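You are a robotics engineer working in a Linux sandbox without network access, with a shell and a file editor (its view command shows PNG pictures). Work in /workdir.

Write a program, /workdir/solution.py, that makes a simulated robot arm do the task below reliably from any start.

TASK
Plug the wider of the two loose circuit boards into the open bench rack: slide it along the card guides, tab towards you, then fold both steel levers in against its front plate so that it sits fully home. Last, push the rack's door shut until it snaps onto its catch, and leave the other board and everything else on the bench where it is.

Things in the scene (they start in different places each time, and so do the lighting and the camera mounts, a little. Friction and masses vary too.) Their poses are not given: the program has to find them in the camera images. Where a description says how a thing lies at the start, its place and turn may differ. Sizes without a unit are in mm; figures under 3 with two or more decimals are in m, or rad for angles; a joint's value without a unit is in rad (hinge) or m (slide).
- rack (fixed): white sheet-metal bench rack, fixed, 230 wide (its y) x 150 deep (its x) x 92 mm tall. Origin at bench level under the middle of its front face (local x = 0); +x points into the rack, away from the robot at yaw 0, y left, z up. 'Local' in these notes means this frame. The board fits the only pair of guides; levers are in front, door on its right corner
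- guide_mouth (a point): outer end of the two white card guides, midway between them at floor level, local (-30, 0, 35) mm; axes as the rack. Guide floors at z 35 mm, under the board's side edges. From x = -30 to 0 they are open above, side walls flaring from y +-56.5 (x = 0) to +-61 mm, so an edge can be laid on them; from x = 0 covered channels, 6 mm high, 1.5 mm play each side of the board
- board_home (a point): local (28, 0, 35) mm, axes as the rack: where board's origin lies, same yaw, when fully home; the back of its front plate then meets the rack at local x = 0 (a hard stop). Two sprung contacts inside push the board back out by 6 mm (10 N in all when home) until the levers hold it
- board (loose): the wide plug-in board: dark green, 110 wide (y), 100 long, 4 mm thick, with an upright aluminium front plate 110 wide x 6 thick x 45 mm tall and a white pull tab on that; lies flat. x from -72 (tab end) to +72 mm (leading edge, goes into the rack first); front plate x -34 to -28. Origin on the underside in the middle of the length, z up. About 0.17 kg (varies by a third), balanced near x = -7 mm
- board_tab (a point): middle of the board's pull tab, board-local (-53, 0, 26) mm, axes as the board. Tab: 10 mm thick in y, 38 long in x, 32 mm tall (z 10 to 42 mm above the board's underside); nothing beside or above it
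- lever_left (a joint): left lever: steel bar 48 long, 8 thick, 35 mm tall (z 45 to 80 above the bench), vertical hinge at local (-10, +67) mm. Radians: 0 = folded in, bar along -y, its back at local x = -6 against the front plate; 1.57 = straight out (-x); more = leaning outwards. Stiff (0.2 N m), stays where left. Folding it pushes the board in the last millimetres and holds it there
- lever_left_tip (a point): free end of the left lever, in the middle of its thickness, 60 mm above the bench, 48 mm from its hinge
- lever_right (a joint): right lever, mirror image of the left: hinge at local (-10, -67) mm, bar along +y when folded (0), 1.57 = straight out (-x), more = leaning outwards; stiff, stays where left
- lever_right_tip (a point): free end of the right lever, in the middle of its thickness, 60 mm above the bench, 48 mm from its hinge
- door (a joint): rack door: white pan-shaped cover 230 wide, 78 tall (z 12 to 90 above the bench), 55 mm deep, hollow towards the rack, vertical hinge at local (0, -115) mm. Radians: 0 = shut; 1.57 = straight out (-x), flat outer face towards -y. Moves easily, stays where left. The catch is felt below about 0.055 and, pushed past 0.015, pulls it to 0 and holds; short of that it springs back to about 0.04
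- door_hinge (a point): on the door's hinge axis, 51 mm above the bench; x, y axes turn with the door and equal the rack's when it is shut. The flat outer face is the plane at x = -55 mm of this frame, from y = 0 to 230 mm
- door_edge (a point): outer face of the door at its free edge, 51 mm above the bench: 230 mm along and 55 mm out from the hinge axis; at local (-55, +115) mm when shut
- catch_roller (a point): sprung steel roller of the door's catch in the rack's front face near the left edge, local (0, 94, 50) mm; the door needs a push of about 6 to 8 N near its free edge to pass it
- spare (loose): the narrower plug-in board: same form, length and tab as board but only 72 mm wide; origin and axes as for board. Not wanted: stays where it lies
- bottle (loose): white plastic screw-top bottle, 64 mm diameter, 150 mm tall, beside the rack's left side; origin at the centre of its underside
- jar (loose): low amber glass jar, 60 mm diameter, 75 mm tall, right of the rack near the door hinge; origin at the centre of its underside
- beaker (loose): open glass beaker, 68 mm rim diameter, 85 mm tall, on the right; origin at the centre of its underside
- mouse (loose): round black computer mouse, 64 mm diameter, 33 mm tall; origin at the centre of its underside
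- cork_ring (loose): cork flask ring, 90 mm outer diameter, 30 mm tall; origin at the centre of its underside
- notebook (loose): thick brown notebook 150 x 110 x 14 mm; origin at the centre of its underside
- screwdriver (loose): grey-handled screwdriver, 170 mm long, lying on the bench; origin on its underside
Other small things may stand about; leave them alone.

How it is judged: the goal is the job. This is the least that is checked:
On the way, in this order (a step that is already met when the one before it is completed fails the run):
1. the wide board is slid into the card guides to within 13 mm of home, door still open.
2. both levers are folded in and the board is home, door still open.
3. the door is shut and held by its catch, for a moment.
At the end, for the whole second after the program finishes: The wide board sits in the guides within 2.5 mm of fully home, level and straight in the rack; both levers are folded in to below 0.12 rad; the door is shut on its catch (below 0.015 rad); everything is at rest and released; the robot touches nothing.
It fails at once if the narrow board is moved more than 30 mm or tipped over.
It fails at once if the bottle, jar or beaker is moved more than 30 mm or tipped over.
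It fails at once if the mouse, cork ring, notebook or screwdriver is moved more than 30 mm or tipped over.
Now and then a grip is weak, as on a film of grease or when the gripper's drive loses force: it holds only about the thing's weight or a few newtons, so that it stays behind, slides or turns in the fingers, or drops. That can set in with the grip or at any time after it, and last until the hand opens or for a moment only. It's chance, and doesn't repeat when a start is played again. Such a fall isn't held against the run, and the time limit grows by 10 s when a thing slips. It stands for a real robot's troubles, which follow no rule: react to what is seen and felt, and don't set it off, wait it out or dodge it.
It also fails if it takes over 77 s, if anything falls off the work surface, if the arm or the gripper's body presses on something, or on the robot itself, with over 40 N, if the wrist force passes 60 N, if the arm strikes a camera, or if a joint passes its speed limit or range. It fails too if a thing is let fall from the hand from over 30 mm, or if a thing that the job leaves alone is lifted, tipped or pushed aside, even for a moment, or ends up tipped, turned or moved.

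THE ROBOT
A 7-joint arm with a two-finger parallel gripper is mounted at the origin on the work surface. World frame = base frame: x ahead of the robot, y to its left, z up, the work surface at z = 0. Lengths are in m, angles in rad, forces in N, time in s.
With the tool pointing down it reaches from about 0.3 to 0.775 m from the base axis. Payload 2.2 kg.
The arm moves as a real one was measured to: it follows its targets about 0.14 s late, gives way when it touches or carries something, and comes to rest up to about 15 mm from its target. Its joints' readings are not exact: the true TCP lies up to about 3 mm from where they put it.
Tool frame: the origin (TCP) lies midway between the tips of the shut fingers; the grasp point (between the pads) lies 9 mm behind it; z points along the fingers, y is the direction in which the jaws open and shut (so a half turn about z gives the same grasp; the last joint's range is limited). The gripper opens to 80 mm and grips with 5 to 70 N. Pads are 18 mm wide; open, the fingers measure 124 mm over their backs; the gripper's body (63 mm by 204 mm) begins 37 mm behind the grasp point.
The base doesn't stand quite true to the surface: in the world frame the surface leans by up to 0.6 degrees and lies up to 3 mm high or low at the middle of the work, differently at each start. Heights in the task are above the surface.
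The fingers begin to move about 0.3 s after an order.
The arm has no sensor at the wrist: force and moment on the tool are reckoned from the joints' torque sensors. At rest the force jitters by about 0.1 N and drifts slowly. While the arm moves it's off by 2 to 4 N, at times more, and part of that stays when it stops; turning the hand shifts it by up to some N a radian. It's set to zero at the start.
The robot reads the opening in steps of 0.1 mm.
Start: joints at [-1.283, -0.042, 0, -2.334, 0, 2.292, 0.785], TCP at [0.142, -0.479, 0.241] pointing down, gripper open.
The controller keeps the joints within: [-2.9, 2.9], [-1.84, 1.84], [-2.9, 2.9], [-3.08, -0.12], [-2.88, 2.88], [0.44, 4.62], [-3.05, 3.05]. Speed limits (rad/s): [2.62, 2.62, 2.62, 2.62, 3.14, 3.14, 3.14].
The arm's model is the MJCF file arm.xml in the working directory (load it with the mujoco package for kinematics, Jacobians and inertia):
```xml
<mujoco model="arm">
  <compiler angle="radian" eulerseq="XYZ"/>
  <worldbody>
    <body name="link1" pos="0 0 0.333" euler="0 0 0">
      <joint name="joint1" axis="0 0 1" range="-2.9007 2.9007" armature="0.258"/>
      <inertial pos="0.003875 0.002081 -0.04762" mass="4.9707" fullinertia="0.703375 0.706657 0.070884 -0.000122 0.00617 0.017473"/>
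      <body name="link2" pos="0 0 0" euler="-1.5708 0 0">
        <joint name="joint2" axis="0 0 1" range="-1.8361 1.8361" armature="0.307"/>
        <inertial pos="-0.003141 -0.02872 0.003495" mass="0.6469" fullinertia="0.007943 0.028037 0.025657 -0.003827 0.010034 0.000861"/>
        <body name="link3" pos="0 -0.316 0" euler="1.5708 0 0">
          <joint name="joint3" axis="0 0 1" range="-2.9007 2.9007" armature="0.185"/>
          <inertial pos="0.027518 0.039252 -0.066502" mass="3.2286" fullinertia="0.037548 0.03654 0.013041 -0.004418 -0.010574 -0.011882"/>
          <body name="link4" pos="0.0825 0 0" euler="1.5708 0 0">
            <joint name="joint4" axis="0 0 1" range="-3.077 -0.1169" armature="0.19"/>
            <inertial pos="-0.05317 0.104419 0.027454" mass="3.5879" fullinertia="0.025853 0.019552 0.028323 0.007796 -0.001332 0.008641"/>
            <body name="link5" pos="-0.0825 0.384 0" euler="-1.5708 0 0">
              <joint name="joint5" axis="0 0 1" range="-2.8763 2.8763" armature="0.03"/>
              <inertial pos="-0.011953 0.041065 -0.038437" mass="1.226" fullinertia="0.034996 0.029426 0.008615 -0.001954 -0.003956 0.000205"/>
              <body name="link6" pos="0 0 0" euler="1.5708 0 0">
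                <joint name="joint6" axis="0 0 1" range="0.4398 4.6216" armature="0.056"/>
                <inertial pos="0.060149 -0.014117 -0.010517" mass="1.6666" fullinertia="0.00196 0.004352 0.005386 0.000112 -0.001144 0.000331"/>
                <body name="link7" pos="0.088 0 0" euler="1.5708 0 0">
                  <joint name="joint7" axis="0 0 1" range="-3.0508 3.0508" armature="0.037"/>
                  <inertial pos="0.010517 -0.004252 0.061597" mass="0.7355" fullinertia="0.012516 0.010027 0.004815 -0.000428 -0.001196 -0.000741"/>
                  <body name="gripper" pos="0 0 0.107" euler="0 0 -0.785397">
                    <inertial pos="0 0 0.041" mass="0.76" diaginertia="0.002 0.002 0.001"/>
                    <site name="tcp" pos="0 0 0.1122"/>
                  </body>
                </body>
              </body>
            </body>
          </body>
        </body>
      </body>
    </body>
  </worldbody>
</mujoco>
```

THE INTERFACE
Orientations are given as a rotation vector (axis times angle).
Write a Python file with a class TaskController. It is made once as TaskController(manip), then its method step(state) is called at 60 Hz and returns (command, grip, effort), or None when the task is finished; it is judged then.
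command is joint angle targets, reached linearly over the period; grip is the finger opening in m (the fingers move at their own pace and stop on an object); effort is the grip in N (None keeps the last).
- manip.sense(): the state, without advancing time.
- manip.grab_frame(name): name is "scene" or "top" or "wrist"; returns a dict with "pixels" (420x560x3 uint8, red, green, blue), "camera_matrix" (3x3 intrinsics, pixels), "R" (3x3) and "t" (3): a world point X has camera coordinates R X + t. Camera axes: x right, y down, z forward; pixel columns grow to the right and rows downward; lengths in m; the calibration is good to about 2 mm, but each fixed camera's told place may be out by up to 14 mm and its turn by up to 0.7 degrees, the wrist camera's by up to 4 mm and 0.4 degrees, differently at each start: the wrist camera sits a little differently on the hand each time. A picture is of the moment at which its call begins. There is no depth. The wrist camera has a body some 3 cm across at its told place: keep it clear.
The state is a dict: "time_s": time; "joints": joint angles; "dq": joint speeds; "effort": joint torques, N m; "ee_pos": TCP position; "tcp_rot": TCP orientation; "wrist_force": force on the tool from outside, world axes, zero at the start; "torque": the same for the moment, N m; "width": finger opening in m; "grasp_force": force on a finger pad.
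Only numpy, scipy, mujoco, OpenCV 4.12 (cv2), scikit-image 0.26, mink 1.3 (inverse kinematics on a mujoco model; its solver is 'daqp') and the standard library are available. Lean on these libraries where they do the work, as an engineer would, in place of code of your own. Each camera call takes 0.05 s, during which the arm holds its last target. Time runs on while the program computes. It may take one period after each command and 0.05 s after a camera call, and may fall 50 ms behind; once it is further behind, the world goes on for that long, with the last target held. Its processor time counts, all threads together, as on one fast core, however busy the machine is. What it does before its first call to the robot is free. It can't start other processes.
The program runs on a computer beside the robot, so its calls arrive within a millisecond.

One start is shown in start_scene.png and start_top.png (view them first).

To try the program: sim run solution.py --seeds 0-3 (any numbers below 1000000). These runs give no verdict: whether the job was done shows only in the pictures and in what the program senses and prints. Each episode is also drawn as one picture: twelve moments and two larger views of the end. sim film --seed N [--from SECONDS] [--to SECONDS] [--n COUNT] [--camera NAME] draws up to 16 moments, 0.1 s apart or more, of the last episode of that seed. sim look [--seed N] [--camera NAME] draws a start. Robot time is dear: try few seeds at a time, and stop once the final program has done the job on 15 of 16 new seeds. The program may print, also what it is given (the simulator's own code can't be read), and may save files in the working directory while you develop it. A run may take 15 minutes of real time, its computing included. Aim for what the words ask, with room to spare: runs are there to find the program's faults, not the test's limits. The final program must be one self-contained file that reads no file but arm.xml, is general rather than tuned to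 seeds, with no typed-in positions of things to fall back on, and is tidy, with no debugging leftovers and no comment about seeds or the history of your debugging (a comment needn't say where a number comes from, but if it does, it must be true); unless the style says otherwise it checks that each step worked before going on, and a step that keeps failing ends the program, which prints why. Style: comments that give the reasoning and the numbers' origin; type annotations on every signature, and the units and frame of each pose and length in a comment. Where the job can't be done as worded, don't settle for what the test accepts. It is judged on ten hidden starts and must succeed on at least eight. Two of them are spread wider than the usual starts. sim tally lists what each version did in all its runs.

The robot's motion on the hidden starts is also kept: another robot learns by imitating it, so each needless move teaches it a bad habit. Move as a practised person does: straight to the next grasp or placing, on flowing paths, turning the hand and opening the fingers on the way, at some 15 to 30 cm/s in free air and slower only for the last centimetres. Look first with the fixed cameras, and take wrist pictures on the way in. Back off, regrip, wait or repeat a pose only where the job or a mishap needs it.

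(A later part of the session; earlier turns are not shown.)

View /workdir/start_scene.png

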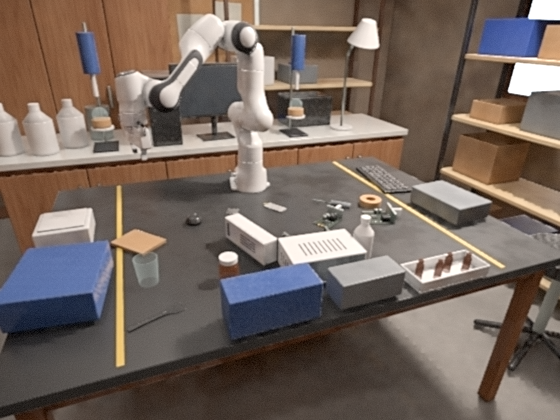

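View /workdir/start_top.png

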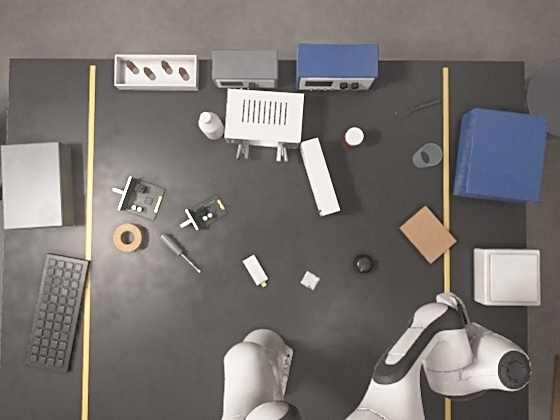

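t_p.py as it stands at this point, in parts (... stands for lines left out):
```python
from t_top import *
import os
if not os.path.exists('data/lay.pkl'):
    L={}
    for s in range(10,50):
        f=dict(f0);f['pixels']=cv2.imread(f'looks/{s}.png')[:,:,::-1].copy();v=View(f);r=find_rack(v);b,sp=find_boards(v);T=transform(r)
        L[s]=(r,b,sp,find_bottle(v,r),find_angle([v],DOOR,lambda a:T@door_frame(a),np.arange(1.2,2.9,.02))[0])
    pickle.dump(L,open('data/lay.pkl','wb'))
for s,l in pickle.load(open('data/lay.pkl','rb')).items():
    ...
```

```bash
cd /workdir; python - <<'E'
s=open('p_vis.py').read()
s=s.replace('''rectangle(46, 113, y - 2, y + 2, 92, 20, "yY", sign=-1)''','''rectangle(50, 120, y - 2.5, y + 2.5, 92, 20, "yY", sign=-1)''')
s=s.replace("line((-28, side * 45, 35), (-4, side * 45, 35)","line((-28, side * 45.5, 35), (-4, side * 45.5, 35)").replace("82 * MM * np.c_","85 * MM * np.c_")
a=s.index('def find_angle');b=s.index('def camera_error')
s=s[:a]+'''def find_setting(views: Sequence[View], shape: Edges, frame: Callable[[float], Array],
                 settings: Array) -> tuple[float, float]:
    """Setting (rad or m) of a part that turns or slides, and the share of its edges found.
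    frame(setting) is its world transform; `settings` are the evenly spaced values to try."""
    poses = np.array([pose_of(frame(setting), 0)[:4] for setting in settings])
    scores = np.mean([view.match(shape, poses, 2.5 * MM) for view in views], axis=0)
    found, share = fit(views, lambda s: shape.moved(frame(s[0])), settings[[scores.argmax()]],
                       3 * np.diff(settings[:2]), (3, 2))
    return float(found[0]), share


'''+s[b:]
a=s.index('def locate')
s=s[:a]+'''def locate(view: View, shape: Edges, guess: Array, within: float, turn: float) -> Array:
    """Best level pose for a shape, up to `within` (m) and `turn` (rad) from a world pose."""
    cell, turn_cell = max(4 * MM, within / 16), max(0.06, turn / 7)
    shifts = np.arange(-within, within + MM, cell)
    offsets = grid(shifts, shifts, (0,), np.arange(-turn, turn + 0.01, turn_cell))
    return view.search(shape, guess[:4] + offsets, (cell, cell, turn_cell))[0]


def fit_board(view: View, guess: Array, tilt: float) -> tuple[Array, float]:
    """The wide board's pose in the view's frame, from a guess whose pitch and roll are good to
    about `tilt` (rad), and the share of its edges found."""
    spread = np.array([0.01, 0.01, 0.005, 0.05, tilt, tilt])
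    return fit([view], lambda pose: BOARD.moved(transform(pose)), guess, spread)


class BenchMap:
    """Where the bench is bare: it is plain, so any sharp edge in the top picture is a thing."""

    def __init__(self, top: View, board: Array) -> None:
        """`board` is the wide board's pose (world frame); its place counts as bare."""
        self.top = top
        edges = cv2.Canny(top.bright.astype(np.uint8), 90, 130)
        corners = grid((-82, 82), (-65, 65), (0, 45)) * MM
        pixels = top.project(apply(transform(board), corners)).astype(np.int32)
        cv2.fillConvexPoly(edges, cv2.convexHull(pixels), 0)
        pixel_size = top.centre[2] / top.intrinsics[0, 0]  # m on the bench
        self.distance = cv2.distanceTransform(255 - edges, cv2.DIST_L2, 3) * pixel_size

    def room(self, points: Array) -> Array:
        """Distance (m) from the bench spot under each world point (..., 3) to the next thing."""
        pixels = self.top.project(points * (1, 1, 0)).astype(int)
        return self.distance[np.clip(pixels[..., 1], 0, self.top.height - 1),
                             np.clip(pixels[..., 0], 0, self.top.width - 1)]


'''
s=s.replace("LEFT, RIGHT = 1, -1","""# What still shows of the board when it is in the rack: the plate's front edge and the tab.
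BOARD_FRONT = rectangle(-33.7, 0, -50, 50, 45, 4, "x") + rectangle(-72, 0, -5, 5, 42, 1, "x")

LEFT, RIGHT = 1, -1""")
open('p_vis.py','w').write(s)
E
cat > p_job.py <<'E'
# ------------------------------------------------------------------------------ clearance

def outline(x0: float, x1: float, y0: float, y1: float, z: float) -> Array:
    """Points (m) round a level rectangle given in mm, corners included."""
    corners = grid((x0, x1), (y0, y1), (z,)) * MM
    return np.vstack([corners, rectangle(x0, x1, y0, y1, z, 28).points])


# Hand frame: the undersides of the gripper's body and of the wrist camera; the shut fingertips.
HAND_POINTS = np.vstack([outline(-32, 32, -102, 102, 46), outline(64, 99, 5, 41, 77)])
FINGER_POINTS = outline(-10, 10, -18, 18, 0)
FINGER_HALF = np.array([9, 15]) * MM  # half size of the shut fingertips in hand x and y
# Board frame: its underside's outline, and points all over its footprint.
BOARD_POINTS = np.vstack([outline(-34, 72, -55, 55, 0), [(-72 * MM, 0, 10 * MM)]])
FOOTPRINT = grid(np.linspace(-72, 72, 7), np.linspace(-55, 55, 5), (0,)) * MM


@dataclass
class Block:
    """An upright obstacle on the bench: a box with rounded corners."""

    frame: Array  # its transform in the world frame
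    x: tuple[float, float]  # mm, own frame
    y: tuple[float, float]
    top: float  # mm
    radius: float = 0.0  # mm added all round

    def distance(self, points: Array) -> Array:
        """Distance (m) from world points (..., 3); zero inside."""
        x, y, z = np.moveaxis(apply(np.linalg.inv(self.frame), points) / MM, -1, 0)
        beside = np.hypot(x - np.clip(x, *self.x), y - np.clip(y, *self.y)) - self.radius
        return np.hypot(np.maximum(beside, 0), np.maximum(z - self.top, 0)) * MM


def clearance(blocks: Sequence[Block], points: Array) -> Array:
    """Least distance (m) from each set of world points (..., n, 3) to any of the blocks."""
    return np.min([block.distance(points).min(axis=-1) for block in blocks], axis=0)


def first_clear(gaps: Sequence[float], enough: float) -> int:
    """Index of the first option with enough clearance (m), or else of the one with most."""
    return int(np.argmax(np.minimum(gaps, enough)))


# ------------------------------------------------------------------------------ the job

TRIES = 4  # for any one step
GRIP_FORCE = 60.0  # N; the board's weight twists the pads with about 0.08 N m
PICK_OPENING = 32 * MM  # 11 mm to spare on each side of the tab
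BOARD_WEIGHT = np.array([0, 0, 1.7])  # N, world frame: the force that carries the board
# Hand poses in the board frame, best first. The first holds the tab 12 mm below its top, which
# keeps the gripper's body 10 mm above the rack; the others get the body away from a neighbour.
GRASPS = np.array([(x * MM, 0, z * MM, 0, pitch, 0) for pitch in (0, -0.25, 0.15)
                   for z in (21, 27) for x in (-54, -61, -48)])
HOVER = 0.135  # m above the grasp; the fingertips are then above the bottle
NOSE = 72 * MM  # from the board's origin to its leading edge
FLOOR = 35 * MM  # height of the guide floors
# Rack x of the leading edge: 27 mm short of the levers' tips; and 1 mm into the sprung
# contacts, as pressing them further would shoot the board back out on letting go.
NOSE_READY, NOSE_IN, NOSE_HOME = -85 * MM, 95 * MM, 100 * MM


class Slipped(Exception):
    """The board has moved in the fingers or left them."""


class TaskController:
    """Does the job; step() is called at 60 Hz."""

    def __init__(self, manip: Any) -> None:
        self.manip = manip
        self.arm = Arm()
        self.state: dict[str, Any] = {}
        self.opening = 80 * MM
        self.hold = 0.0  # s for which the next command will stand because of a camera call
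        self.camera_shift = np.zeros(3)  # m, hand frame
        self.bench: BenchMap
        self.rack = np.zeros(6)  # poses in the world frame
        self.board = np.zeros(6)
        self.spare: Array | None = None
        self.bottle = np.zeros(3)  # m, world frame
        self.door = 0.0  # rad
        self.levers: dict[int, float] = {}  # rad, by side
        self.picked_at = np.zeros(6)  # hand pose of the last grip, world frame
        self.gripped = np.zeros(6)  # pose of the board in the hand frame when it was gripped
        self.held = np.eye(4)  # its latest transform in the hand frame
        self.steps = self.job()

    def step(self, state: dict[str, Any]) -> tuple[Array, float, float] | None:
        """Joint targets (rad), finger opening (m) and grip force (N), or None at the end."""
        self.state = state
        try:
            next(self.steps)
        except StopIteration:
            return None
        except JobFailed as failure:
            print(f"Gave up at {self.time:.1f} s: {failure}.")
            return None
        self.state = self.manip.sense()  # pictures and planning take time
        target = self.arm.command(np.asarray(self.state["joints"]), self.time, self.hold)
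        return target, self.opening, GRIP_FORCE

    def job(self) -> Steps:
        """The whole job."""
        self.survey()
        yield from self.pass_rack()
        yield from self.load_board()
        yield from self.let_go()
        yield from self.fold_lever(LEFT)
        yield from self.fold_lever(RIGHT)  # last, as it is on the way to the door
        yield from self.shut_door()
        print(f"Done at {self.time:.1f} s: board home, levers folded, door on its catch.")

    def note(self, mishap: str) -> None:
        """Reports something that the program is about to put right."""
        print(f"At {self.time:.1f} s: {mishap}.")

    # -------------------------------------------------------------------------- helpers

    @property
    def time(self) -> float:
        """Time since the start, s."""
        return self.state["time_s"]

    @property
    def hand(self) -> Array:
        """Measured transform of the hand in the world frame."""
        tool = np.eye(4)
        tool[:3, :3] = Rotation.from_rotvec(self.state["tcp_rot"]).as_matrix()
        tool[:3, 3] = self.state["ee_pos"]
        return tool @ FLIP

    @property
    def nose(self) -> Array:
        """Middle of the held board's leading edge in the rack frame, m."""
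        return self.in_rack(apply(self.hand @ self.held, (NOSE, 0, 0)))

    @property
    def resistance(self) -> float:
        """Force (N) with which the hand is pushed back, out of the rack."""
        return float(-self.push(1.0) @ self.state["wrist_force"])

    def short_of(self, pose: Array) -> float:
        """How far (m, along rack x) the TCP is short of a world pose."""
        return float(self.push(1.0) @ (pose[:3] - self.state["ee_pos"]))

    def in_rack(self, point: Array) -> Array:
        """A world point in the rack frame, m."""
        return apply(np.linalg.inv(transform(self.rack)), point)

    def at_rack(self, x: float, y: float, z: float, yaw: float = 0.0) -> Array:
        """World pose of the upright hand at a point (m) and yaw (rad) of the rack frame."""
        return np.r_[apply(transform(self.rack), (x, y, z)), self.rack[3] + yaw, 0, 0]

    def push(self, newtons: float, yaw: float = 0.0) -> Array:
        """A level force (N, world frame) in the direction `yaw` (rad) of the rack frame."""
        return newtons * np.array([np.cos(self.rack[3] + yaw), np.sin(self.rack[3] + yaw), 0])

    def glance(self) -> Steps:
        """A wrist picture (world frame) without stopping; the last command leads a little to
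        bridge the time for which the camera call holds it."""
        self.hold = CAMERA_TIME
        yield
        self.hold = 0.0
        view = View(self.manip.grab_frame("wrist"))
        return view.moved(transform(self.hand[:3, :3] @ self.camera_shift))

    def run_on(self, seconds: float, until: Callable[[], bool] = lambda: False) -> Steps:
        """Lets the motion run on for a time (s), or until the condition holds."""
        end = self.time + seconds
        while self.time < end and not until():
            yield

    def follow(self, left: int = 0) -> Steps:
        """Lets the motion run on until only `left` legs remain."""
        while len(self.arm.legs) > left:
            yield

    def settle(self) -> Steps:
        """Lets the motion run out."""
        while not self.arm.at_rest:
            yield

    def look_from(self, pose: Array) -> Steps:
        """Rises, goes over to a hand pose (world frame) and returns a wrist picture."""
        self.arm.go(np.r_[self.arm.end[:2], pose[2], self.arm.end[3], 0, 0], 0.2)
        self.arm.go(pose)
        yield from self.settle()
        return (yield from self.glance())

    def door_block(self) -> Block:
        """The open door as an obstacle."""
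        return Block(transform(self.rack) @ door_frame(self.door), (-55, 0), (0, 230), 90)

    def bottle_blocks(self) -> list[Block]:
        """The bottle's body and its cap as obstacles."""
        return [Block(transform(self.bottle), (0, 0), (0, 0), top, radius)
                for top, radius in ((122, 32), (150, 17))]

    def obstacles(self) -> list[Block]:
        """Everything on the bench that is over 35 mm tall and near the board's way."""
        rack = transform(self.rack)
        blocks = [Block(rack, (0, 150), (-115, 115), 92),
                  Block(rack, (-46, 0), (-64, 64), 42),  # the guides with their lead-in ramps
                  self.door_block(), *self.bottle_blocks()]
        blocks += [Block(rack @ lever_frame(side, angle), (0, 44), (0, 0), 82, 5)
                   for side, angle in self.levers.items()]
        if self.spare is not None:
            blocks.append(Block(transform(self.spare), (-72, 72), (-36, 36), 45))
        return blocks

    # -------------------------------------------------------------------------- finding things

    def survey(self) -> None:
        """Finds everything with the top camera, to about 25 mm, before the arm hides it."""
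        top = View(self.manip.grab_frame("top"))
        self.rack = find_rack(top)
        board, self.spare = find_boards(top)
        if board is None:
            raise JobFailed("the wide board is not to be seen in the top picture")
        self.board = board
        self.bench = BenchMap(top, board)
        self.bottle = find_bottle(top, self.rack)
        self.door, _ = self.measure_door(top, 1.2, 3.0)
        self.state = self.manip.sense()
        joints = np.array(self.state["joints"])
        self.arm.start(joints, pose_of(self.hand, joints[0]), self.time)

    def pass_rack(self) -> Steps:
        """Heads for the board in one sweep past the rack's front, and measures the rack on the
        way: later the board in the hand hides the guides from the camera."""
        start = self.arm.end
        grasp, elbow = self.reach(pose_of(transform(self.board) @ transform(GRASPS[0]), 0))
        lookout = apply(transform(self.rack), (-55 * MM, 0, 0.22))
        knots = np.array([start[:3], lookout, grasp[:3] + (0, 0, HOVER)])
        along = np.r_[0, np.cumsum(np.linalg.norm(np.diff(knots, axis=0), axis=1))]
        curve = make_interp_spline(along / along[-1], knots, k=2)
        for share in np.linspace(0, 1, 41)[1:]:
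            turned = min(1.0, share / 0.92)  # the turn is over in time for the board pictures
            self.arm.go(np.r_[curve(share), start[3] + turned * (grasp[3] - start[3]), 0, 0],
                        elbow=turned * elbow)
        self.opening = PICK_OPENING

        # All five pictures show the fingertips, and the clearest gives the camera's mounting
        # error. The last three also show the rack.
        errors, pictures = [], []
        for y in (-0.26, -0.18, -0.08, -0.02, 0.04):  # m, rack frame
            yield from self.run_on(0.12)
            yield from self.run_on(2.5, lambda: self.in_rack(self.hand[:3, 3])[1] > y)
            view = yield from self.glance()
            errors.append(camera_error(view.moved(np.linalg.inv(self.hand)), self.state["width"]))
            pictures.append((view, self.hand[:3, :3]))
        self.camera_shift = max(errors, key=lambda error: error[1])[0]
        print('#cam', [(np.round(e * 1e3, 1).tolist(), round(sh, 2)) for e, sh in errors])
        yield from self.measure_rack([view.moved(transform(turn @ self.camera_shift))
                                      for view, turn in pictures[2:]])

    def measure_rack(self, views: Sequence[View]) -> Steps:
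        """Fits the rack and its levers to wrist pictures, and corrects all that the top camera
        found by the error that it made on the rack."""
        yield
        guess = locate(views[1], RACK, self.rack, 36 * MM, 0.0)
        yield
        spread = np.array([0.01, 0.01, 0.004, 0.03, 0.004, 0.004])  # the bench leans by < 0.6 deg
        rack, share = fit(views, lambda pose: RACK.moved(transform(pose)), guess, spread)
        print('#rack', rack, '%.2f' % share, rack - self.rack)
        if share < 0.35:
            raise JobFailed("the wrist camera does not show the rack where the top camera did")
        correction = transform(rack[:4]) @ np.linalg.inv(transform(self.rack))
        self.rack, self.bottle = rack, apply(correction, self.bottle)
        self.bench.top = self.bench.top.moved(correction)
        self.board = pose_of(correction @ transform(self.board), self.board[3])
        if self.spare is not None:
            self.spare = pose_of(correction @ transform(self.spare), 0)
        for side in (LEFT, RIGHT):
            yield
            self.measure_lever(views, side, 1.3)

    def measure_lever(self, views: Sequence[View], side: int, least: float) -> None:
        """Finds a lever's angle, known to be over `least` (rad), in wrist pictures."""
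        rack = transform(self.rack)
        self.levers[side], share = find_setting(
            views, LEVER, lambda angle: rack @ lever_frame(side, angle), np.arange(least, 2.3, 0.04))
        print('#lever seen %.2f %.2f' % (self.levers[side], share))

    def measure_door(self, view: View, least: float, most: float) -> tuple[float, float]:
        """The door's angle between these bounds (rad), and the share of its edges found."""
        rack = transform(self.rack)
        return find_setting([view], DOOR, lambda angle: rack @ door_frame(angle),
                            np.arange(least, most, 0.015))

    def measure_board(self, view: View, within: float) -> bool:
        """Refines the board's pose, known to `within` (m); False if it is not recognised."""
        tilt = self.board * (0, 0, 0, 0, 1, 1)
        guess = locate(view, BOARD_COARSE.moved(transform(tilt)), self.board, within, 0.06)
        board, share = fit_board(view, guess + tilt, 0.01)
        print('#board %.2f' % self.time, board, '%.2f' % share)
        if share > 0.5:
            self.board = board
        return share > 0.5

    # -------------------------------------------------------------------------- the board

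    def load_board(self) -> Steps:
        """Gets the board from the bench into the guides, starting afresh after a slip."""
        yield from self.follow(left=4)  # the board comes into view
        for _ in range(TRIES):
            try:
                yield from self.pick_up()
                yield from self.carry()
                yield from self.slide_in()
                return
            except Slipped as slip:
                self.note(str(slip))
                self.arm.legs.clear()
            if self.state["width"] > 6 * MM:
                yield from self.set_down()
            yield from self.find_board_again()
        raise JobFailed("the board keeps slipping")

    def reach(self, pose: Array) -> tuple[Array, float]:
        """The hand pose (world frame) with a yaw that the last joint can reach, and the elbow
        swing (rad) that this needs.

        The camera always goes over the board, so a full turn must be covered. With the hand
        down the last joint stands at pi/4 + azimuth - yaw, and swinging the elbow adds at
        least 0.6 rad per rad to that.
        """
        straight = np.pi / 4 + np.arctan2(pose[1], pose[0])
        last_joint = wrap(straight - pose[3] - 0.1) + 0.1  # if in doubt, the shorter turn
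        elbow = (np.clip(last_joint, -2.85, 2.85) - last_joint) / 0.6
        return np.r_[pose[:3], straight - last_joint, pose[4:]], elbow

    def pick_up(self) -> Steps:
        """Comes down on the tab, guided by wrist pictures, and grips it."""
        arm = self.arm
        for _ in range(2 * TRIES):
            if self.measure_board((yield from self.glance()), 20 * MM):
                break
            yield from self.run_on(0.15)
        else:
            raise JobFailed("the wrist camera does not show the wide board")

        def on_tab(grasp: Array, near_yaw: float) -> Array:
            """World pose of a hand pose given in the board frame."""
            return pose_of(transform(self.board) @ transform(grasp), near_yaw)

        gaps = clearance(self.obstacles(), np.array(
            [apply(transform(on_tab(grasp, 0)), HAND_POINTS) for grasp in GRASPS]))
        grasp = GRASPS[first_clear(gaps, 8 * MM)]
        pose, elbow = self.reach(on_tab(grasp, 0))
        if abs(wrap(pose[3] - arm.end[3])) < 0.15 and abs(pose[3] - arm.end[3]) > np.pi:
            pose, elbow = on_tab(grasp, arm.end[3]), arm.end[6]  # already turned the other way
        print('#grasp', gaps[0], grasp, elbow)
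        above = min(HOVER, arm.end[2] - pose[2])
        arm.legs.clear()
        for height, speed in ((above, FREE_SPEED), (0.03, 0.18), (0, 0.08)):
            arm.go(pose + (0, 0, height, 0, 0, 0), speed, elbow=elbow)
        while len(arm.legs) > 1:
            yield from self.run_on(0.15)
            if self.measure_board((yield from self.glance()), 4 * MM):
                before, pose = pose, on_tab(grasp, pose[3])
                for target, _ in arm.legs:
                    target[:6] += pose - before
        # The fingers start 0.3 s after the order and close as the hand comes to rest.
        yield from self.run_on(1.0, lambda: arm.point[2] < pose[2] + 8 * MM)
        self.opening, self.picked_at = 0.0, pose
        yield from self.run_on(1.1, lambda: self.state["width"] < 12 * MM
                               and self.state["grasp_force"] > GRIP_FORCE / 2)
        self.gripped = pose_of(np.linalg.inv(self.hand) @ transform(self.board), 0)
        self.held = transform(self.gripped)
        if not 8 * MM < self.state["width"] < 12 * MM or self.state["grasp_force"] < GRIP_FORCE / 4:
            raise Slipped("the fingers have no firm hold on the tab")

    def check_hold(self) -> Steps:
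        """Measures the board in the hand; raises Slipped if it has moved there."""
        view = (yield from self.glance()).moved(np.linalg.inv(self.hand))
        pose, share = fit_board(view, pose_of(self.held, 0), 0.03)
        moved = pose - self.gripped
        print('#held %.2f' % self.time, pose, '%.2f' % share, self.state['width'], '%.0f' % self.state['grasp_force'])
        if self.state["width"] < 6 * MM:
            raise Slipped("the board has left the fingers")
        if share < 0.35 or np.linalg.norm(moved[:3]) > 6 * MM or abs(moved[4]) > 0.07:
            raise Slipped("the board has moved in the fingers")
        self.held = transform(pose)
        self.board = pose_of(self.hand @ self.held, self.board[3])

    def watch(self, until: Callable[[], bool]) -> Steps:
        """Lets the motion run on until the condition holds, checking the hold five times a
        second; the force readings in motion are too rough to show a slip."""
        while not until():
            yield from self.check_hold()
            yield from self.run_on(0.17, until)

    def holding_at(self, nose: float, height: float = 0.0, pitch: float = 0.0,
                   aside: float = 0.0) -> Array:
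        """World pose of the hand that puts the board's leading edge at rack x = nose and its
        origin at y = aside and `height` above the guide floors (m), nose down by `pitch` (rad)."""
        board = transform(self.rack) @ transform((nose - NOSE, aside, FLOOR + height, 0, pitch))
        return pose_of(board @ np.linalg.inv(self.held), self.rack[3])

    def plan_carry(self, start: Array, goal: Array) -> Steps:
        """Hand poses (n, 6; world frame) from above `start` to `goal`: the best of a family of
        cubic Bezier curves. It keeps 18 mm from every obstacle, is short, stays low, and stays
        over bare bench where that costs little, in case the board should fall."""
        tilt = transform(goal * (0, 0, 0, 0, 1, 1))
        points = apply(tilt, np.vstack([HAND_POINTS, apply(self.held, BOARD_POINTS)]))
        footprint = apply(tilt @ self.held, FOOTPRINT)
        level = self.holding_at(0, -FLOOR)[2]  # TCP height with the board flat on the bench
        share = np.linspace(0, 1, 21)[:, None]
        weights = (1, 3, 3, 1) * share ** np.arange(4) * (1 - share) ** np.arange(3, -1, -1)
        bends = np.array([-0.2, -0.1, 0, 0.1])
        options = grid(bends, bends + 0.1, (0, 0.5))  # bend in x and y (m), early share of the turn
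        best_cost, best = np.inf, start[None]
        for lift in (0.065, 0.085, 0.115, 0.17):  # m: over the spare board, the rack, the bottle
            control = np.tile([start, start, goal, goal], (len(options), 1, 1))
            control[:, :3, 2] = level + lift
            control[:, 1, :2] += (goal - start)[:2] / 3 + options[:, :2]
            control[:, 1, 3] += (goal - start)[3] * options[:, 2]
            control[:, 2, :3] -= 40 * MM * self.push(1.0)  # arrive heading into the rack
            paths = weights @ control
            gaps = clearance(self.obstacles(), place_level(paths, points))
            over_things = self.bench.room(place_level(paths, footprint)).min(axis=-1) < 8 * MM
            legs = np.diff(paths, axis=1)
            lengths = np.linalg.norm(legs[..., :3], axis=-1)
            seconds = np.maximum(lengths / FREE_SPEED, abs(legs[..., 3]) / TURN_RATE)
            radius = np.linalg.norm(paths[..., :2], axis=-1)
            last_joint = abs(np.pi / 4 + np.arctan2(paths[..., 1], paths[..., 0]) - paths[..., 3])
            faults = (np.maximum(18 * MM - gaps, 0) + abs(radius - np.clip(radius, 0.32, 0.76))
                      + 0.1 * np.maximum(last_joint - np.maximum(last_joint[:, :1], 2.85), 0))
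            faults = faults.sum(axis=1)
            costs = (np.sum(seconds * (1 + over_things[:, 1:]) + 2 * lengths, axis=1)
                     + 15 * lift + 200 * faults)
            i = costs.argmin()
            if costs[i] < best_cost:
                best_cost, best = costs[i], paths[i]
                info = lift, options[i], gaps[i].min(), over_things[i].mean(), costs[i]
            if faults[i] < MM:
                break
            yield
        print('#carry', info)
        return best

    def carry(self) -> Steps:
        """Lifts the board and brings it in line with the guides."""
        arm = self.arm
        yield from self.check_hold()
        start, elbow = arm.end[:6], arm.end[6]
        arm.go(start + (0, 0, 0.012, 0, 0, 0), 0.08, BOARD_WEIGHT)
        yield
        path = yield from self.plan_carry(start, self.holding_at(NOSE_READY, 14 * MM))
        for i, pose in enumerate(path):
            arm.go(pose, 0.22 if i else 0.16, BOARD_WEIGHT, elbow * (1 - i / (len(path) - 1)))
        yield from self.watch(lambda: len(arm.legs) <= 1)

    def slide_in(self) -> Steps:
        """Lays the leading edge on the guide floors and slides the board in.

        It comes in low, so that the flared walls centre it, and a little nose down, so that the
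        edge rides on the floors and passes under the channels' roofs. If it catches, it is
        drawn back and offered lower and then to either side.
        """
        arm = self.arm
        for lower, aside in np.array([(0.5, 0), (2.5, 0), (1.5, 2), (1.5, -2)]) * MM:
            arm.go(self.holding_at(-36 * MM, 4 * MM, 0.015, aside), 0.10, BOARD_WEIGHT)
            yield from self.watch(lambda: not arm.legs)
            arm.go(self.holding_at(-14 * MM, -lower, 0.02, aside), 0.05, BOARD_WEIGHT)
            yield from self.watch(lambda: not arm.legs)
            arm.touching = True
            arm.go(self.holding_at(10 * MM, -lower, 0.015, aside), 0.05, BOARD_WEIGHT / 2)
            arm.go(self.holding_at(80 * MM), 0.09, self.push(1.0))  # 1 N for the friction
            arm.go(self.holding_at(NOSE_IN), 0.05, self.push(1.5))
            # Sliding takes 1 to 3 N; the soft arm falls about 1 mm behind per newton.
            yield from self.run_on(3.0, lambda: self.nose[0] > NOSE_IN - 4 * MM or arm.at_rest
                                   or self.short_of(arm.smooth) > 8 * MM)
            print('#in', pose_of(np.linalg.inv(transform(self.rack)) @ self.hand @ self.held, 0), self.resistance)
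            if self.nose[0] > NOSE_IN - 20 * MM:
                return  # a shortfall is made up after letting go
            self.note(f"the board catches {self.nose[0] / MM:.0f} mm into the rack")
            arm.legs.clear()
            arm.go(self.holding_at(-20 * MM, 0, 0.01), 0.08, BOARD_WEIGHT)
            yield from self.follow()
            arm.touching = False
        raise JobFailed("the board keeps catching in the guides")

    def set_down(self) -> Steps:
        """Lays a board that has turned in the fingers flat on the nearest bare spot.

        However far it has swung, its leading edge is as far from the pads as before. So the
        hand comes down on an arc about that edge's place, and the board flattens without
        scraping.
        """
        arm = self.arm
        arm.touching = False
        if self.nose[0] > -60 * MM and abs(self.nose[1]) < 20 * MM:  # between the levers
            arm.go(self.holding_at(NOSE_READY, 14 * MM), 0.12, BOARD_WEIGHT)
        flat = transform(self.gripped)
        pads = 9 * MM  # height of the pads above the TCP
        ahead, _, below = apply(flat, (NOSE, 0, 0)) - (0, 0, pads)
        length = np.hypot(ahead, below)

        def arc(height: float) -> Array:
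            """Hand position (m) relative to its final pose, for this height above that."""
            rise = min(height - below, 0.98 * length)
            return np.array([ahead - np.sqrt(length ** 2 - rise ** 2), 0, height])

        here, level = arm.end[:6], self.picked_at[2]
        height = max(here[2] - level, 0.0)
        site = self.picked_at
        if np.linalg.norm((here - site)[:2]) > 25 * MM or abs(here[3] - site[3]) > 0.25:
            in_place = np.r_[apply(transform(here[:4]), -arc(height)), here[3]]
            shifts = np.arange(-0.2, 0.21, 0.02)
            sites = in_place + grid(shifts, shifts, (0,), (0,))
            points = np.vstack([HAND_POINTS, apply(flat, BOARD_POINTS)])
            swept = np.vstack([points + arc(h) for h in (0, 0.05, 0.09)])
            radius = np.linalg.norm(sites[:, :2], axis=1)
            free = ((self.bench.room(place_level(sites, apply(flat, FOOTPRINT))).min(axis=1) > 20 * MM)
                    & (clearance(self.obstacles(), place_level(sites, swept)) > 12 * MM)
                    & (radius > 0.3) & (radius < 0.7))
            if free.any():
                distances = np.linalg.norm(sites[free] - in_place, axis=1)
                site = np.r_[sites[free][distances.argmin()], site[4:]]
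            if np.linalg.norm(site[:4] - in_place) > 30 * MM:
                height = 0.15  # the hanging board then clears the spare one
                arm.go(np.r_[here[:2], level + height, here[3:]], 0.2, BOARD_WEIGHT)
                arm.go(np.r_[apply(transform(site[:4]), arc(height)), site[3:]], 0.2, BOARD_WEIGHT)
                yield from self.follow()
            print('#site', site, in_place, free.sum())
        arm.touching = True
        for h in np.linspace(height, 0, 12)[1:]:
            if self.state["width"] < 6 * MM:
                break  # it has fallen meanwhile
            arm.go(np.r_[apply(transform(site[:4]), arc(h)), site[3:]], 0.1)
            self.board = pose_of(transform(arm.end) @ flat, 0)
            yield from self.follow()
        yield from self.settle()
        arm.touching = False

    def find_board_again(self) -> Steps:
        """Opens the fingers and finds the board near its last known place: first lying flat
        just there, then from higher up further away or leaning on something."""
        self.opening = PICK_OPENING
        yield from self.run_on(0.9, lambda: self.state["width"] > 20 * MM)
        last = np.r_[self.board[:2], self.rack[2], self.board[3], 0, 0]
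        tab = apply(transform(last), GRASPS[0, :3])
        leanings = ((0, 0), (-0.3, 0), (0.25, 0), (0, 0.3), (0, -0.3))  # pitch and roll, rad
        for height, within, turn, tilts in ((0.11, 0.03, 0.18, leanings[:1]),
                                            (0.2, 0.11, 0.9, leanings)):
            view = yield from self.look_from(np.r_[tab[:2], height, self.arm.end[3], 0, 0])
            best = 0.0
            for pitch, roll in tilts:
                tilt = np.array([0, 0, 0, 0, pitch, roll], float)
                tilt[2] = -apply(transform(tilt), BOARD_POINTS)[:, 2].min()  # rests on the bench
                board = locate(view, BOARD_COARSE.moved(transform(tilt)), last, within, turn) + tilt
                for _ in range(3):
                    board, share = fit_board(view, board, 0.1)
                print('#again', board, share)
                if share > best:
                    best, self.board = share, board
                yield
                if best > 0.7:
                    break
            if best > 0.5:
                return
        raise JobFailed("the board has fallen and is not to be found lying upright")

    def let_go(self) -> Steps:
        """Lets go of the tab, and checks on the way up that the board is against the contacts;
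        if it is not, the shut fingers push it there by the tab's end."""
        arm = self.arm
        self.opening = 24 * MM
        yield from self.run_on(1.0, lambda: self.state["width"] > 11 * MM)
        rack = transform(self.rack)
        for _ in range(TRIES):
            x, y, _ = self.in_rack(arm.end[:3])
            arm.go(self.at_rack(x - 4 * MM, y, 0.092), 0.16)
            arm.go(self.at_rack(x - 22 * MM, y + 25 * MM, 0.102), 0.16)  # towards the left lever
            yield from self.follow(left=1)
            arm.touching = False
            self.opening = 0.0
            yield from self.follow()
            arm.go(self.at_rack(x - 22 * MM, y + 45 * MM, 0.102), 0.2)
            yield from self.run_on(0.06)
            view = yield from self.glance()
            out, share = find_setting(
                [view], BOARD_FRONT, lambda d: rack @ transform((NOSE_HOME - NOSE - d, 0, FLOOR)),
                np.arange(0, 45) * MM)
            print('#out %.1f %.2f' % (out * 1e3, share))
            if out < 9.5 * MM or share < 0.4:  # unseen, it is left to the levers to prove
                return
            self.note(f"the board stands {out / MM:.0f} mm out")
            behind = NOSE_HOME - 2 * NOSE - FINGER_HALF[0]  # rack x of the TCP at the tab, if home
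            arm.go(self.at_rack(behind - out - 8 * MM, 0, 0.102), 0.2)
            arm.go(self.at_rack(behind - out - 8 * MM, 0, 0.06), 0.14)
            yield from self.follow()
            arm.touching = True
            arm.go(self.at_rack(behind - 4 * MM, 0, 0.06), 0.04, self.push(3.0))
            yield from self.settle()
            arm.go(self.at_rack(behind - 12 * MM, 0, 0.06), 0.04)
        raise JobFailed("the board will not slide up to its contacts")

    # -------------------------------------------------------------------------- levers and door

    def against(self, point: Array, normal: Array, gap: float, height: float,
                yaw: float = 0.0) -> Array:
        """World pose that puts the shut fingertips `gap` (m) from an upright face through
        `point` with this outward normal, at this TCP height and yaw (all in the rack frame)."""
        in_hand = normal @ transform((0, 0, 0, yaw))[:3, :2]
        x, y, _ = point + normal * (abs(in_hand) @ FINGER_HALF + gap)
        return self.at_rack(x, y, height, yaw)

    def fold_lever(self, side: int) -> Steps:
        """Comes down outside a lever and sweeps it in against the front plate."""
        arm = self.arm

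        def contact(angle: float, gap: float = 0.0, height: float = 63 * MM, yaw: float = 0.0,
                    further: float = 0.0) -> Array:
            """World pose on the lever's outer face (m, rad). The fingers move inwards along
            the bar as it folds, and end between the hinge and the tab."""
            frame = lever_frame(side, angle)
            radius = np.interp(angle, (0, 1.5), (35 * MM, 42 * MM)) + further
            return self.against(apply(frame, (radius, -side * 4 * MM, 0)), -side * frame[:3, 1],
                                gap, height, yaw)

        for _ in range(TRIES):
            angle = self.levers[side]
            # On the left, turning the hand a little takes the camera away from the bottle. On
            # the right, the gap between the lever and the door widens away from the rack.
            options = grid((0, 0.01, 0.02, 0.03), (0, -0.1, -0.2, -0.3))
            poses = np.array([contact(angle, 7 * MM, yaw=yaw, further=further)
                              for further, yaw in options])
            gaps = np.minimum(clearance(self.bottle_blocks(), place_level(poses, HAND_POINTS)),
                              2 * clearance([self.door_block()], place_level(poses, FINGER_POINTS)))
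            further, yaw = options[first_clear(gaps, 12 * MM)]
            print('#lever start', further, yaw, gaps[0], gaps[first_clear(gaps, 12 * MM)])
            arm.go(contact(angle, 7 * MM, 0.102, yaw, further), 0.22)
            arm.go(contact(angle, 7 * MM, yaw=yaw, further=further), 0.14)
            yield from self.follow()
            arm.go(contact(angle, yaw=yaw), 0.08)
            # Its 0.2 N m take 5 N at the fingers; 13 N more than seats it against the contacts.
            for share in np.linspace(1, 0, 13)[1:]:
                arm.go(contact(share * angle, yaw=share * yaw), 0.08,
                       self.push(5.0, -side * share * angle))
            arm.go(contact(0, -3 * MM), 0.03, self.push(13.0))
            yield from self.run_on(0.2)
            arm.touching = True
            yield from self.follow()
            yield from self.run_on(0.25)
            # Folded, it stops the fingers 14 mm before the rack, which proves the board home too.
            short, force = self.short_of(contact(0)), self.resistance
            print('#lever end %.1f %.1f' % (short * 1e3, force))
            arm.go(contact(0, 6 * MM), 0.1, self.push(5.0))
            arm.go(contact(0, 12 * MM, 0.102), 0.16)
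            yield from self.follow()
            arm.touching = False
            if abs(short) < 3.5 * MM and force > 6:
                return
            self.note(f"a lever stops {short / MM:.0f} mm short at {force:.0f} N")
            view = yield from self.look_from(self.at_rack(-0.08, side * 0.04, 0.14))
            self.measure_lever([view], side, 0.0)
            if self.levers[side] < 0.06:
                return
        raise JobFailed("a lever will not fold in")

    def shut_door(self) -> Steps:
        """Goes over the door, sweeps it shut, presses it onto its catch and leaves it."""
        arm = self.arm

        def contact(angle: float, gap: float = 0.0, height: float = 68 * MM) -> Array:
            """World pose on the door's outer face, 180 mm from its hinge (m, rad)."""
            frame = door_frame(angle)
            return self.against(apply(frame, (-55 * MM, 0.18, 0)), -frame[:3, 0], gap, height)

        for attempt in range(TRIES):
            here, outside = arm.end[:6], contact(self.door, 18 * MM, 0.115)
            arm.go(np.r_[here[:2] + 0.2 * (outside - here)[:2], outside[2:]])  # above the door
            arm.go(outside)
            arm.go(contact(self.door, 18 * MM), 0.16)
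            arm.go(contact(self.door), 0.1)
            for angle in np.arange(self.door, 0.1, -0.07):  # slow at both ends, so it never coasts
                arm.go(contact(angle), min(0.22, 0.12 + 0.5 * (self.door - angle), 0.04 + 0.36 * angle))
            yield from self.follow()
            arm.touching = True
            # The catch takes up to 10 N this far from the hinge.
            arm.go(contact(0.05), 0.06, self.push(2.0))
            arm.go(contact(0, -3 * MM), 0.04, self.push(13.0 + 4 * attempt))
            yield from self.follow()
            yield from self.run_on(0.8, lambda: self.short_of(contact(0)) < 2 * MM)
            yield from self.run_on(0.1)
            short = self.short_of(contact(0))
            arm.go(contact(0, 10 * MM), 0.1, self.push(3.0))
            arm.go(contact(0, 25 * MM, 0.14), 0.2)
            yield from self.follow()
            arm.touching = False
            yield from self.settle()
            # Short of the catch it would have sprung back to 0.04 rad.
            angle, share = self.measure_door((yield from self.glance()), -0.03, 0.3)
            print('#door %.1f %.3f %.2f' % (short * 1e3, angle, share))
            if (angle < 0.02) if share > 0.4 else (abs(short) < 3 * MM):
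                return
            self.note("the door is not on its catch")
            if share <= 0.4:
                view = yield from self.look_from(self.at_rack(-0.1, -0.1, 0.28))
                angle, _ = self.measure_door(view, 0.0, 3.0)
            self.door = angle
        raise JobFailed("the door will not stay on its catch")
E
cat > mk.sh <<'E'
cat p_head.py p_vis.py p_arm.py p_job.py > vis.py; cat vis.py p_dev.py > dev.py
grep -v "print('#" vis.py | grep -v '^ *info = ' > solution.py
E
sh mk.sh
cat > t_m.py <<'E'
from t_top import *
o=[]
for s,l in pickle.load(open('data/lay.pkl','rb')).items():
    f=dict(f0);im=cv2.imread(f'looks/{s}.png');f['pixels']=im[:,:,::-1].copy();v=View(f)
    c=TaskController(None);c.rack,c.board,c.spare,c.bottle,c.door=l;c.levers={1:1.85,-1:1.85};c.held=np.linalg.inv(transform(GRASPS[0]));c.bench=BenchMap(v,c.board)
    g,e=c.reach(pose_of(transform(c.board)@transform(GRASPS[0]),0));t=time.time()
    G=c.plan_carry(g,c.holding_at(-.085,.014))
    try:
        while 1: next(G)
    except StopIteration as x: path=x.value
    print(s,'%.3f'%(time.time()-t),end=' ')
    im[c.bench.distance==0]=(0,0,255)
    for p in path[::4]:
        P=v.project(apply(transform(p)@c.held,np.array([[-34,55,0],[72,55,0],[72,-55,0],[-34,-55,0],[-72,0,0]])*MM)*(1,1,0)).astype(np.int32);cv2.polylines(im,[P],True,(0,255,0))
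    cv2.polylines(im,[v.project(path[:,:3]*(1,1,0)).astype(np.int32)],False,(0,255,255))
    o.append(im[80:310,70:430])
cv2.imwrite('m.png',np.vstack([np.hstack(o[i:i+5]) for i in range(0,40,5)]))
E
python t_m.py | sed 's/np.float64//g'
```

View /workdir/m.png

```text
#carry (0.065, array([ 0. , -0.1,  0.5]), (0.018204074641508926), (0.47619047619047616), (3.8587814774867))
10 0.013 #carry (0.065, array([0., 0., 0.]), (0.027355082353284738), (0.0), (2.5793777052794518))
11 0.013 #carry (0.065, array([ 0.1, -0.1,  0. ]), (0.01800008296966553), (0.2857142857142857), (5.0400463276770235))
12 0.013 #carry (0.065, array([0. , 0. , 0.5]), (0.01854207545518874), (0.2857142857142857), (4.698975080450319))
13 0.014 #carry (0.065, array([-0.2,  0. ,  0.5]), (0.024950150377415006), (0.09523809523809523), (3.9416626026748096))
14 0.014 #carry (0.065, array([-0.1,  0. ,  0.5]), (0.01865867573322185), (0.0), (3.256244922108727))
15 0.013 #carry (0.065, array([ 0. , -0.1,  0. ]), (0.018542045652866365), (0.42857142857142855), (4.202254679808389))
16 0.013 #carry (0.065, array([0. , 0.1, 0. ]), (0.03563995811474229), (0.14285714285714285), (3.7761927597517695))
17 0.016 #carry (0.065, array([0. , 0.1, 0. ]), (0.035639955303806634), (0.0), (3.069984957667403))
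18 0.014 #carry (0.065, array([0., 0., 0.]), (0.03563994817407878), (0.0), (2.6241051225863634))
19 0.014 #carry (0.065, array([0. , 0. , 0.5]), (0.024734345553276478), (0.0), (3.840632865531748))
20 0.014 #carry (0.065, array([0. , 0. , 0.5]), (0.035639978421055575), (0.0), (2.06485772278307))
21 0.014 #carry (0.065, array([-0.1, -0.1,  0.5]), (0.02777193153146348), (0.2857142857142857), (4.083396641772769))
22 0.014 #carry (0.065, array([-0.1,  0. ,  0. ]), (0.018542053103446962), (0.42857142857142855), (4.969970305208885))
23 0.014 #carry (0.065, array([0. , 0.1, 0. ]), (0.018831714034011553), (0.42857142857142855), (3.054670618370439))
24 0.015 #carry (0.065, array([-0.1,  0.1,  0.5]), (0.018000053167343155), (0.38095238095238093), (5.077256374393571))
25 0.015 #carry (0.065, array([0. , 0. , 0.5]), (0.020823934572385374), (0.0), (2.6025189347444417))
26 0.014 #carry (0.065, array([-0.1, -0.1,  0.5]), (0.02879504281169274), (0.38095238095238093), (3.850736876802227))
27 0.015 #carry (0.065, array([0., 0., 0.]), (0.01854204565286638), (0.38095238095238093), (3.994971131217053))
28 0.014 #carry (0.065, array([ 0. , -0.1,  0. ]), (0.018000068068504335), (0.38095238095238093), (4.642703818295155))
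29 0.013 #carry (0.065, array([-0.1,  0. ,  0.5]), (0.024728366538080346), (0.0), (3.6672529336965694))
30 0.015 #carry (0.065, array([-0.1, -0.1,  0. ]), (0.018744960763738383), (0.23809523809523808), (4.621366218876049))
31 0.014 #carry (0.065, array([0.1, 0.2, 0. ]), (0.02490535722635451), (0.047619047619047616), (3.700393804639344))
32 0.013 #carry (0.085, array([0.1, 0.2, 0. ]), (0.01925004124374056), (0.38095238095238093), (5.479367046405234))
33 0.025 #carry (0.065, array([0. , 0.1, 0. ]), (0.03563996598985848), (0.0), (3.686491764916783))
34 0.014 #carry (0.065, array([-0.1,  0. ,  0.5]), (0.035639935782722204), (0.0), (2.5835398786307806))
35 0.013 #carry (0.065, array([-0.1,  0.1,  0. ]), (0.01854208290576935), (0.38095238095238093), (5.602742479239726))
36 0.013 #carry (0.085, array([-0.1,  0. ,  0. ]), (0.02460194006801081), (0.42857142857142855), (4.369668295907617))
37 0.026 #carry (0.065, array([0. , 0.1, 0. ]), (0.022594136083223304), (0.0), (3.8327413141909257))
38 0.014 #carry (0.115, array([0. , 0.1, 0.5]), (0.023000004695688588), (0.047619047619047616), (2.9980943830304616))
39 0.038 #carry (0.065, array([-0.1, -0.1,  0.5]), (0.02916271508207143), (0.0), (3.2569369502823693))
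40 0.019 #carry (0.065, array([-0.1,  0. ,  0.5]), (0.03563996661993658), (0.0), (2.356034351098887))
41 0.012 #carry (0.065, array([0. , 0.1, 0. ]), (0.019452512181820706), (0.0), (2.5677100472933434))
42 0.013 #carry (0.065, array([0. , 0.1, 0. ]), (0.018542038202285782), (0.5238095238095238), (6.77682917246662))
43 0.013 #carry (0.065, array([-0.2,  0. ,  0.5]), (0.019314074814319612), (0.3333333333333333), (5.225299454374101))
44 0.013 #carry (0.065, array([0. , 0.1, 0.5]), (0.021248652967494418), (0.0), (3.2802086384310276))
45 0.013 #carry (0.085, array([-0.1,  0. ,  0.5]), (0.01915041631972742), (0.42857142857142855), (3.912809952981383))
46 0.026 #carry (0.065, array([-0.1, -0.1,  0.5]), (0.018000060617923738), (0.5238095238095238), (4.847102067555811))
47 0.013 #carry (0.065, array([0. , 0.1, 0. ]), (0.021148539236394998), (0.47619047619047616), (4.68963709393644))
48 0.016 #carry (0.065, array([-0.1, -0.1,  0.5]), (0.018000075519084932), (0.47619047619047616), (4.9802224261503))
49 0.014
```

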